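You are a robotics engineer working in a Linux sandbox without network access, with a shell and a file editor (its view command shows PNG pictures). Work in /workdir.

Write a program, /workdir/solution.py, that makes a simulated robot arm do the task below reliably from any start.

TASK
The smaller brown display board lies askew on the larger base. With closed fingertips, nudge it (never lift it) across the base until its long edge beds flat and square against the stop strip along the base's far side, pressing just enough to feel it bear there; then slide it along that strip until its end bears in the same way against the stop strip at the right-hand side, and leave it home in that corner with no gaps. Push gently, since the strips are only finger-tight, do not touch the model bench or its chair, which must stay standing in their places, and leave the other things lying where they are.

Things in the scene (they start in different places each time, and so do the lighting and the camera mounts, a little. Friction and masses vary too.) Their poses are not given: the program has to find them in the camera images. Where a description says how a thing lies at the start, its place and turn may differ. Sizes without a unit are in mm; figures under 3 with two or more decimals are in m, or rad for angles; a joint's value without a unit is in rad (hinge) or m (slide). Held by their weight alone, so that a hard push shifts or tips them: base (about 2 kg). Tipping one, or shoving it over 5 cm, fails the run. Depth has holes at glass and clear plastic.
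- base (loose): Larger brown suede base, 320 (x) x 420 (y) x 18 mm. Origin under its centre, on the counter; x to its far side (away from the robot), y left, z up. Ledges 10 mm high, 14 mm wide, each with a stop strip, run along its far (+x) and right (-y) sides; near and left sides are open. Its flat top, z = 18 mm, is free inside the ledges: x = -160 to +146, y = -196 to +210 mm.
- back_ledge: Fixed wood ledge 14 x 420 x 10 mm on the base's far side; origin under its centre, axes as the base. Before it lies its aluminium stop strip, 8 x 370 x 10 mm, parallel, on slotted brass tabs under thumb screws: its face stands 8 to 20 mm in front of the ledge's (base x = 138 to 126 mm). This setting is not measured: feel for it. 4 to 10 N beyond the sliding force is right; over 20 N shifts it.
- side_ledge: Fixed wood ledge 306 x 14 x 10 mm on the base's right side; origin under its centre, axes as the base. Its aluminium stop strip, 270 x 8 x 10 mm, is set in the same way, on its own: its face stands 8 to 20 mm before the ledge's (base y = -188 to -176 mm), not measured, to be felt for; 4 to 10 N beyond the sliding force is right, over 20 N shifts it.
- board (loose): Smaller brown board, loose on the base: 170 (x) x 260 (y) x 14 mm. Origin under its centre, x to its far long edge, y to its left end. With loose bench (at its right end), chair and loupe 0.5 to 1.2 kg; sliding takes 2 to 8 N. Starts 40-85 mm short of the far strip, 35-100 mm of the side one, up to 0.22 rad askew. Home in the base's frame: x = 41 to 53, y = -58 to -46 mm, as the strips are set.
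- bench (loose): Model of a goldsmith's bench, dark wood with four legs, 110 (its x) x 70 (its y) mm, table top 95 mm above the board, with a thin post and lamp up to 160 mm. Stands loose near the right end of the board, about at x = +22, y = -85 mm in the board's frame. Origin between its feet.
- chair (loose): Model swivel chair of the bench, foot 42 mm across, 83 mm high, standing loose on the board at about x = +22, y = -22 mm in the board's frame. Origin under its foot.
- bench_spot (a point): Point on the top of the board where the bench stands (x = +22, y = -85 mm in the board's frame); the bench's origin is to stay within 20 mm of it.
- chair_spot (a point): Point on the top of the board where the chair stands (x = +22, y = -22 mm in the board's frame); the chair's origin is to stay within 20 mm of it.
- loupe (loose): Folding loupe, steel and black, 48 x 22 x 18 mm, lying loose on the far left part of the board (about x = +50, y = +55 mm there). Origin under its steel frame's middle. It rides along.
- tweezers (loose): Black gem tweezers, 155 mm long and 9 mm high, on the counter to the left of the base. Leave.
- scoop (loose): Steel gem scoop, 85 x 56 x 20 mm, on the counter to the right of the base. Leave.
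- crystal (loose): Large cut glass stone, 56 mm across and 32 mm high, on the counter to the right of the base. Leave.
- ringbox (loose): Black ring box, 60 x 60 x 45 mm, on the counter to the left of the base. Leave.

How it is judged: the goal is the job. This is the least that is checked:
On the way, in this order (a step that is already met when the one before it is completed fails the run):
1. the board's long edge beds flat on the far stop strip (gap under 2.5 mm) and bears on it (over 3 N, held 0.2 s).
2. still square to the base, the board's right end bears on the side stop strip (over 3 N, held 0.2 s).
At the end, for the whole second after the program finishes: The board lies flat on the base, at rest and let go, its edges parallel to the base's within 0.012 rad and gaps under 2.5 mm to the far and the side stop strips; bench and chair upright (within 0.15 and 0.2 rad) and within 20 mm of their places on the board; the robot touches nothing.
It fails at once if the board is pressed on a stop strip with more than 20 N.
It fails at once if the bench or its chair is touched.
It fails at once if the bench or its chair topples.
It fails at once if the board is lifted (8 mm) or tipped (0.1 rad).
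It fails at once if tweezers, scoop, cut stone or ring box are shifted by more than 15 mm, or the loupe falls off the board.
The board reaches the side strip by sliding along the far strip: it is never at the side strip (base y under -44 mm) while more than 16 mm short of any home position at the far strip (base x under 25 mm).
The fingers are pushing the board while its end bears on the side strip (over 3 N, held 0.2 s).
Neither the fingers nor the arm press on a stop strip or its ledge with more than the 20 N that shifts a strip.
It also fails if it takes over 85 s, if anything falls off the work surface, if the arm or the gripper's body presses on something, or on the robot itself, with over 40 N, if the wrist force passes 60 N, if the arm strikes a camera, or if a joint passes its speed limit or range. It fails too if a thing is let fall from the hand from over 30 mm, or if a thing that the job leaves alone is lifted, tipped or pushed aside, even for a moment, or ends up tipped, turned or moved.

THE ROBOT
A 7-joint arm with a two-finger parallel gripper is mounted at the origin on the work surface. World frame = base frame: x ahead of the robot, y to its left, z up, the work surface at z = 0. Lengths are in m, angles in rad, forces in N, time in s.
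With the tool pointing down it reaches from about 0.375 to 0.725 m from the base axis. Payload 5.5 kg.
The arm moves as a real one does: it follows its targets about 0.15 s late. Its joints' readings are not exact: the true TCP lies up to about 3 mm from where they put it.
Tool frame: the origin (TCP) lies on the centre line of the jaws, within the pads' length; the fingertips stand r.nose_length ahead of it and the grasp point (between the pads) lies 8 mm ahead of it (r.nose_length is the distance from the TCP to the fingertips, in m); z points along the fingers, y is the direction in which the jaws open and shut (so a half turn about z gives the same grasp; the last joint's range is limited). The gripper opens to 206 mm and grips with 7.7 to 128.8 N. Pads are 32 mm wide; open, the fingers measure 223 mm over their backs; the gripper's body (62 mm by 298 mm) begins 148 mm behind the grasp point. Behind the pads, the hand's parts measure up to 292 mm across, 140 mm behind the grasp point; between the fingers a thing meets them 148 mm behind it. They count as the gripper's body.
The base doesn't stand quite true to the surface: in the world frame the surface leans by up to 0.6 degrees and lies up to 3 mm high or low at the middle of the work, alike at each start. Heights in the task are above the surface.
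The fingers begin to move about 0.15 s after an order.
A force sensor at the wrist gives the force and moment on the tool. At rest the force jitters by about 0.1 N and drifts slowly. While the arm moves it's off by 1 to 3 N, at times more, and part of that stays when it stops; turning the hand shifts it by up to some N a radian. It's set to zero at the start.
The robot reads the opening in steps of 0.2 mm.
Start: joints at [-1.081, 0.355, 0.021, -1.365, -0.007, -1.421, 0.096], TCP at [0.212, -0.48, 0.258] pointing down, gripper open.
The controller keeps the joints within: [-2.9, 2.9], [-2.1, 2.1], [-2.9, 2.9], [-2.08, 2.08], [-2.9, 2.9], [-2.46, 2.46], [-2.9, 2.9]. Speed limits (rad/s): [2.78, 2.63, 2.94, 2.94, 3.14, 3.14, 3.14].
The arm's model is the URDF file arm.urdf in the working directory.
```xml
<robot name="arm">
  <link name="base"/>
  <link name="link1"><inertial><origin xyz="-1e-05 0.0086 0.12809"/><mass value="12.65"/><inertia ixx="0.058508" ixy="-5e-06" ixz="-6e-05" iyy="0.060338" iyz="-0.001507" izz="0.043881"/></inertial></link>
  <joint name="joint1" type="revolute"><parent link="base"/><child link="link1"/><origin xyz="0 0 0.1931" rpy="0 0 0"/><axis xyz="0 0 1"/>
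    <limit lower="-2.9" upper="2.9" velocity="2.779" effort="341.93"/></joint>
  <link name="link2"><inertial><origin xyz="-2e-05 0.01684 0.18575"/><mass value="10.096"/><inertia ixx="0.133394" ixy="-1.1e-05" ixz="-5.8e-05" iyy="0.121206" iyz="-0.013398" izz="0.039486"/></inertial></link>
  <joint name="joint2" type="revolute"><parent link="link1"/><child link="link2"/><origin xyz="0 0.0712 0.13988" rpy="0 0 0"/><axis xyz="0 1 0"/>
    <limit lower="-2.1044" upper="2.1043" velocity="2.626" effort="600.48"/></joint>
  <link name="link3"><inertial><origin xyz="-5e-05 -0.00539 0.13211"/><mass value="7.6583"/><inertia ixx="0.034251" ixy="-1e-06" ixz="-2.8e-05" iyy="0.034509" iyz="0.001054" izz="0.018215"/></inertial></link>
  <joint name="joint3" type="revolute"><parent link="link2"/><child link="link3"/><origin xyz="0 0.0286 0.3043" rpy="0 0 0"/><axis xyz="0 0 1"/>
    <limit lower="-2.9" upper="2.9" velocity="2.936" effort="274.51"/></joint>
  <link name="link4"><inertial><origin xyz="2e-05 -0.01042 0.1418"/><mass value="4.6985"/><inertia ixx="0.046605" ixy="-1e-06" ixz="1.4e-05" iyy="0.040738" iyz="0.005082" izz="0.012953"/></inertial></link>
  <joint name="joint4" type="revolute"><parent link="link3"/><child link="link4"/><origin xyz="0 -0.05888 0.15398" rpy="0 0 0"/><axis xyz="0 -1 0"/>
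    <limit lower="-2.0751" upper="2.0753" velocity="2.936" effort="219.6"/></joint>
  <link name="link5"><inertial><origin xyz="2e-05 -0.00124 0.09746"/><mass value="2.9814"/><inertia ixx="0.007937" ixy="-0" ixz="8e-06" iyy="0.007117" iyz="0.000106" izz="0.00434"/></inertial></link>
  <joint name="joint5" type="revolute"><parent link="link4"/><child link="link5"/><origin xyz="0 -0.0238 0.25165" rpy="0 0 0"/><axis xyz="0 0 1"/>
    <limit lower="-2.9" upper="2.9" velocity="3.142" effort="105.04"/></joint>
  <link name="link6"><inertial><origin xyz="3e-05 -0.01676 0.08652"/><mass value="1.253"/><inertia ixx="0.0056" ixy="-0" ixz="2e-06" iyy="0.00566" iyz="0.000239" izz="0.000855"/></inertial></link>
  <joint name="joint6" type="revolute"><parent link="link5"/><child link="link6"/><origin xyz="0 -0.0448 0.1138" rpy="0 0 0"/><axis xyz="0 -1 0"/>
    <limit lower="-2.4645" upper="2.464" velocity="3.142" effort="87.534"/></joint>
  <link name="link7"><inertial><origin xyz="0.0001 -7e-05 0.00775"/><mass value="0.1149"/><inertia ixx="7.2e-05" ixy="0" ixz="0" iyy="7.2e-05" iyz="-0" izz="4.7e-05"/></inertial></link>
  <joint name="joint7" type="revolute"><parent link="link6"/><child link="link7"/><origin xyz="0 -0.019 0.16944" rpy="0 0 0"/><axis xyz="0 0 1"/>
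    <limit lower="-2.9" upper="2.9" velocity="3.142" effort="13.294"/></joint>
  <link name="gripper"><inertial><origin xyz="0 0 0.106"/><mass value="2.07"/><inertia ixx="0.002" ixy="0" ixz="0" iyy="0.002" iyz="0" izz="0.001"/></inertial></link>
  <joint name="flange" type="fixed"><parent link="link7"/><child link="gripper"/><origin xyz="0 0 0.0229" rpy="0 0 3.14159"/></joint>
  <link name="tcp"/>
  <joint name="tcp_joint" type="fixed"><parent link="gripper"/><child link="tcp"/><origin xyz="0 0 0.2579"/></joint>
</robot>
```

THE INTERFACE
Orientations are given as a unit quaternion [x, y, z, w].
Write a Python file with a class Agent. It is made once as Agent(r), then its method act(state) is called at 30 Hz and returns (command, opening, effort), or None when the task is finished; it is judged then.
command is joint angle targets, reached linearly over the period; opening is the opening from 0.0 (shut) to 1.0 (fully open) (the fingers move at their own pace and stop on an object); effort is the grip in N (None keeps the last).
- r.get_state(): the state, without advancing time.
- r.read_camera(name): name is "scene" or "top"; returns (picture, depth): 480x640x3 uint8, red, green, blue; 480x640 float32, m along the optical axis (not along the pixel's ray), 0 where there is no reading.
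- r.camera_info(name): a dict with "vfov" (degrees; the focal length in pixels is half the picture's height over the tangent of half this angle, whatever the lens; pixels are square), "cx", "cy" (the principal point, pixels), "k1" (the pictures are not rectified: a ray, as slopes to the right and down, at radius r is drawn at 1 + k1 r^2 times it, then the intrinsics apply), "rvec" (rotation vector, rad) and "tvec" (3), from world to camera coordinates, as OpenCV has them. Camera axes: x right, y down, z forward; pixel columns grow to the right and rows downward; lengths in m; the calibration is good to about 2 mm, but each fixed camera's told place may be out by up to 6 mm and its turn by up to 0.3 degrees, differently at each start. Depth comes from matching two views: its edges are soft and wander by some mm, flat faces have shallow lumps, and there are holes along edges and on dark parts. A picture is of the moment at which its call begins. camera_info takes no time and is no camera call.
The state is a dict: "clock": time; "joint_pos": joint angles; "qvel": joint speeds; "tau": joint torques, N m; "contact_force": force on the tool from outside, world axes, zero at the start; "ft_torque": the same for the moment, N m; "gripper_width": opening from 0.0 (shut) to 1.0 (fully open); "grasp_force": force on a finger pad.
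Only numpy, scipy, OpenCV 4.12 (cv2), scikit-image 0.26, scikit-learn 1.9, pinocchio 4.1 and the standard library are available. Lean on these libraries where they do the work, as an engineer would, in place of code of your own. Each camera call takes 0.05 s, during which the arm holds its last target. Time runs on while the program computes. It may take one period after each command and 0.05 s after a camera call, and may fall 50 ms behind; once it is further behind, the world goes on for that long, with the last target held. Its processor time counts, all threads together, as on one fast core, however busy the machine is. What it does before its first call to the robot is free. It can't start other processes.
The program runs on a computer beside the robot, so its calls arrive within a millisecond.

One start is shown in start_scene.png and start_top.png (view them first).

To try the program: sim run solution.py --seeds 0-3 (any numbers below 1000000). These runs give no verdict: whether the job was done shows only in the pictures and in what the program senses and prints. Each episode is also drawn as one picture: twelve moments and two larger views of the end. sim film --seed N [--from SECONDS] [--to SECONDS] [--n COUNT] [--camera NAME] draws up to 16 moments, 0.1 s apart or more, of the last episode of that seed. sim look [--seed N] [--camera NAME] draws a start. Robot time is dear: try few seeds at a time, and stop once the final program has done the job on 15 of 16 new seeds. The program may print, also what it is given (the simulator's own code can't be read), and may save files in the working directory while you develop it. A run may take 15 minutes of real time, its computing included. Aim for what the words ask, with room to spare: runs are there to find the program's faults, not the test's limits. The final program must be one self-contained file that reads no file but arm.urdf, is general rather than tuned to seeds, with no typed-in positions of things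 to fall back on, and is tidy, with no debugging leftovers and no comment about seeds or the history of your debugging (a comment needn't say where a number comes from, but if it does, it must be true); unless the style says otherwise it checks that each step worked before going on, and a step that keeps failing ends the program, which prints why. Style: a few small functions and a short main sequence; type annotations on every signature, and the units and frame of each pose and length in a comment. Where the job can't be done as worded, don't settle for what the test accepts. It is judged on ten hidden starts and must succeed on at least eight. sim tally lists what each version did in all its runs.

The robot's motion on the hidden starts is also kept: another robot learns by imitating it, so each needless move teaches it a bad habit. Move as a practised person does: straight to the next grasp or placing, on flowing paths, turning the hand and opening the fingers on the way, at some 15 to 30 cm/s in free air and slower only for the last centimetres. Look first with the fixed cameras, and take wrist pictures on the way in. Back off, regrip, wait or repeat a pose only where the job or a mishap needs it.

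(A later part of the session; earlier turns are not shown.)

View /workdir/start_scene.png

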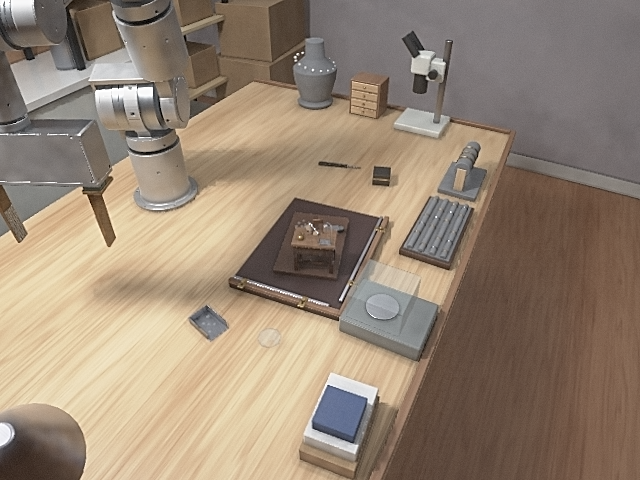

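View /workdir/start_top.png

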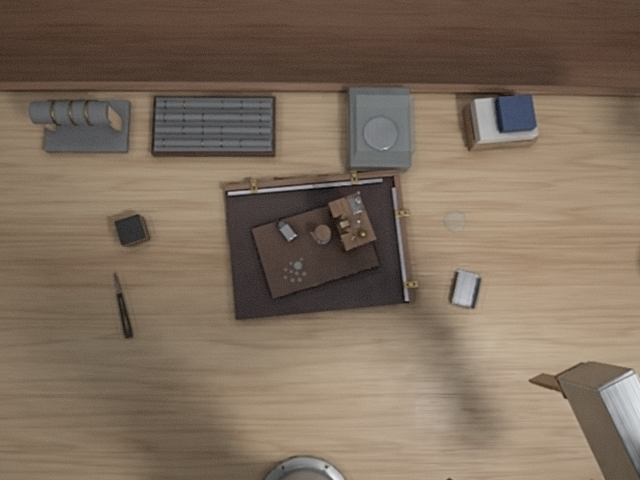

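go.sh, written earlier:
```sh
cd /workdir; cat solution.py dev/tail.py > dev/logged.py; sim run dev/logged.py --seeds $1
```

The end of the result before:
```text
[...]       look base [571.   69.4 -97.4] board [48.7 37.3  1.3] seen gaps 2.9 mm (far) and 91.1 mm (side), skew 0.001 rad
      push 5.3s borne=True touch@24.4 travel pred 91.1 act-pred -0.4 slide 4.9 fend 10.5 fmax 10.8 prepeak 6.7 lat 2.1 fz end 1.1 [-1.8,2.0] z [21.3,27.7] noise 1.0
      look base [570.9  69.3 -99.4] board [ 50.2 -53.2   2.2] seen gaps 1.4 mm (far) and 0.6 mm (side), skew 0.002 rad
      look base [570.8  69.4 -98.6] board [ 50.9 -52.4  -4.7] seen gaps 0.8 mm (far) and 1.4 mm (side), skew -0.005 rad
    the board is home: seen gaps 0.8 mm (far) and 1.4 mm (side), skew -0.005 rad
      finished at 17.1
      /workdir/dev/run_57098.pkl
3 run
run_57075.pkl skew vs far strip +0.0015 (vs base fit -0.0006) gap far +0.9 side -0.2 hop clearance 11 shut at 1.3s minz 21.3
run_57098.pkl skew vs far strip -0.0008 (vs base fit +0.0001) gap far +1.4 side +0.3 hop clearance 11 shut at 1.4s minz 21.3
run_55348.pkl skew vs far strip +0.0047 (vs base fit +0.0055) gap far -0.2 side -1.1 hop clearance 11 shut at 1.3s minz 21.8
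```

```bash
cd /workdir; mv dev/run_* dev/old/; md5sum solution.py; sh dev/go.sh 100-107 > dev/v1.txt; grep -v -e drawn -e 'look base' dev/v1.txt; python3 dev/ins.py
```

View /workdir/dev/a.png

```text
84916543bf47a82b62bd6bd2adad359b  solution.py
seed 100: ran (19.6 s, 0.18 s of it while the program computed)
  peaks (forces smoothed over 0.04 s; joint_speed as a share of its limit): {'wrist_N': 13.12, 'joint_speed': 0.53}
  printed:
      push 5.3s borne=True touch@18.8 travel pred 54.0 act-pred 1.3 slide 2.8 fend 8.6 fmax 8.8 prepeak 4.9 lat -0.5 fz end -1.0 [-3.2,1.6] z [24.3,26.0] noise 0.7
      push 4.4s borne=True touch@19.2 travel pred 67.1 act-pred 0.2 slide 4.6 fend 10.5 fmax 11.0 prepeak 7.5 lat 2.9 fz end 1.3 [-2.5,2.1] z [21.6,27.5] noise 0.6
    the board is home: seen gaps -0.6 mm (far) and 1.7 mm (side), skew -0.003 rad
      finished at 15.8
      /workdir/dev/run_54951.pkl
seed 101: ran (20.35 s, 0.13 s of it while the program computed)
  peaks (forces smoothed over 0.04 s; joint_speed as a share of its limit): {'wrist_N': 15.21, 'joint_speed': 0.49}
  printed:
      push 5.3s borne=True touch@21.1 travel pred 73.4 act-pred -0.3 slide 4.5 fend 11.3 fmax 11.6 prepeak 8.2 lat 0.5 fz end -2.6 [-6.5,2.9] z [24.2,26.9] noise 1.1
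      push 5.3s borne=True touch@24.0 travel pred 87.7 act-pred -1.0 slide 6.4 fend 14.8 fmax 15.3 prepeak 10.2 lat 0.2 fz end 3.3 [-6.9,3.5] z [22.4,26.9] noise 0.7
    the board is home: seen gaps 0.6 mm (far) and 2.1 mm (side), skew 0.005 rad
      finished at 16.4
      /workdir/dev/run_54910.pkl
seed 102: ran (18.35 s, 0.2 s of it while the program computed)
  peaks (forces smoothed over 0.04 s; joint_speed as a share of its limit): {'wrist_N': 8.9, 'joint_speed': 0.51}
  printed:
      push 4.8s borne=True touch@22.5 travel pred 56.2 act-pred -0.5 slide 2.9 fend 8.3 fmax 8.6 prepeak 5.1 lat 0.2 fz end -0.2 [-3.0,2.0] z [24.3,26.3] noise 0.9
      push 3.8s borne=True touch@26.6 travel pred 66.9 act-pred -2.0 slide 4.2 fend 8.5 fmax 8.6 prepeak 6.0 lat 1.3 fz end 1.6 [-0.9,2.2] z [21.9,27.0] noise 0.6
    the board is home: seen gaps 0.1 mm (far) and 0.2 mm (side), skew -0.009 rad
      finished at 14.4
      /workdir/dev/run_53473.pkl
seed 103: ran (18.59 s, 0.17 s of it while the program computed)
  peaks (forces smoothed over 0.04 s; joint_speed as a share of its limit): {'wrist_N': 10.58, 'joint_speed': 0.49}
  printed:
      push 5.3s borne=True touch@20.7 travel pred 46.6 act-pred 1.1 slide 2.5 fend 8.9 fmax 9.2 prepeak 4.4 lat 1.0 fz end -1.8 [-3.3,1.7] z [24.3,26.8] noise 0.9
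      push 3.7s borne=True touch@26.4 travel pred 46.8 act-pred -0.9 slide 4.0 fend 9.8 fmax 10.5 prepeak 5.5 lat 1.6 fz end 1.0 [-1.6,2.7] z [22.3,26.8] noise 0.5
    the board is home: seen gaps 0.1 mm (far) and 0.1 mm (side), skew -0.004 rad
      finished at 14.9
      /workdir/dev/run_53708.pkl
seed 104: ran (20.46 s, 0.17 s of it while the program computed)
  peaks (forces smoothed over 0.04 s; joint_speed as a share of its limit): {'wrist_N': 12.2, 'joint_speed': 0.5}
  printed:
      push 5.5s borne=True touch@23.8 travel pred 74.4 act-pred -0.2 slide 3.6 fend 8.4 fmax 8.6 prepeak 5.8 lat 0.2 fz end 0.5 [-3.1,2.1] z [24.4,26.1] noise 0.5
      push 4.9s borne=True touch@26.0 travel pred 81.5 act-pred -0.6 slide 4.5 fend 10.4 fmax 10.9 prepeak 7.5 lat 2.5 fz end 0.9 [-1.8,2.8] z [21.2,27.7] noise 0.3
    the board is home: seen gaps 0.7 mm (far) and 0.7 mm (side), skew -0.002 rad
      finished at 16.5
      /workdir/dev/run_58777.pkl
seed 105: ran (20.3 s, 0.12 s of it while the program computed)
  peaks (forces smoothed over 0.04 s; joint_speed as a share of its limit): {'wrist_N': 11.5, 'joint_speed': 0.5}
  printed:
      push 5.2s borne=True touch@20.8 travel pred 70.2 act-pred -0.5 slide 3.3 fend 9.0 fmax 9.1 prepeak 5.5 lat 0.0 fz end -0.2 [-4.0,2.1] z [24.3,26.3] noise 0.7
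      push 5.5s borne=True touch@25.1 travel pred 48.6 act-pred 2.1 slide 4.0 fend 9.3 fmax 10.8 prepeak 5.8 lat 2.0 fz end -0.6 [-3.1,2.7] z [21.8,27.3] noise 0.7
    the board is home: seen gaps 1.3 mm (far) and 0.3 mm (side), skew -0.006 rad
      finished at 16.5
      /workdir/dev/run_56873.pkl
seed 106: ran (20.02 s, 0.1 s of it while the program computed)
  peaks (forces smoothed over 0.04 s; joint_speed as a share of its limit): {'wrist_N': 13.51, 'joint_speed': 0.44}
  printed:
      push 5.0s borne=True touch@20.7 travel pred 54.5 act-pred 0.1 slide 5.4 fend 11.1 fmax 11.2 prepeak 8.9 lat -1.3 fz end -1.2 [-5.5,2.7] z [24.3,27.2] noise 0.8
      push 5.2s borne=True touch@20.1 travel pred 49.3 act-pred 1.5 slide 5.2 fend 13.0 fmax 13.1 prepeak 10.0 lat 2.3 fz end 2.2 [-9.1,2.9] z [21.5,27.2] noise 0.6
    the board is home: seen gaps -0.7 mm (far) and -0.1 mm (side), skew -0.004 rad
      finished at 16.0
      /workdir/dev/run_58202.pkl
seed 107: ran (20.11 s, 0.12 s of it while the program computed)
  peaks (forces smoothed over 0.04 s; joint_speed as a share of its limit): {'wrist_N': 15.35, 'joint_speed': 0.47}
  printed:
      push 5.9s borne=True touch@19.4 travel pred 71.9 act-pred 1.5 slide 3.0 fend 9.3 fmax 9.8 prepeak 5.5 lat -0.4 fz end -1.8 [-3.9,2.5] z [24.3,26.8] noise 0.8
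      push 4.6s borne=True touch@20.4 travel pred 43.7 act-pred 0.1 slide 4.1 fend 11.2 fmax 12.5 prepeak 7.1 lat -0.8 fz end 0.1 [-5.9,3.1] z [21.9,27.4] noise 0.9
    the board is home: seen gaps -1.4 mm (far) and 0.1 mm (side), skew -0.006 rad
      finished at 16.3
      /workdir/dev/run_58685.pkl
8 run
run_53473.pkl skew vs far strip +0.0014 (vs base fit +0.0013) gap far +0.3 side +1.6 hop clearance 11 shut at 1.3s minz 21.9
run_53708.pkl skew vs far strip +0.0010 (vs base fit -0.0028) gap far +2.0 side +0.9 hop clearance 10 shut at 1.4s minz 22.3
run_54910.pkl skew vs far strip +0.0035 (vs base fit +0.0018) gap far +0.9 side +1.0 hop clearance 10 shut at 1.4s minz 22.4
run_54951.pkl skew vs far strip +0.0008 (vs base fit +0.0003) gap far +0.3 side +1.0 hop clearance 11 shut at 1.3s minz 21.6
run_58777.pkl skew vs far strip +0.0028 (vs base fit +0.0015) gap far -0.4 side +0.4 hop clearance 10 shut at 1.3s minz 21.2
run_58202.pkl skew vs far strip -0.0011 (vs base fit -0.0005) gap far -0.4 side +2.4 hop clearance 11 shut at 1.3s minz 21.5
run_56873.pkl skew vs far strip -0.0085 (vs base fit -0.0111) gap far +0.9 side -0.2 hop clearance 10 shut at 1.3s minz 21.8
run_58685.pkl skew vs far strip -0.0028 (vs base fit -0.0000) gap far +0.7 side +0.7 hop clearance 10 shut at 1.3s minz 21.9
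```

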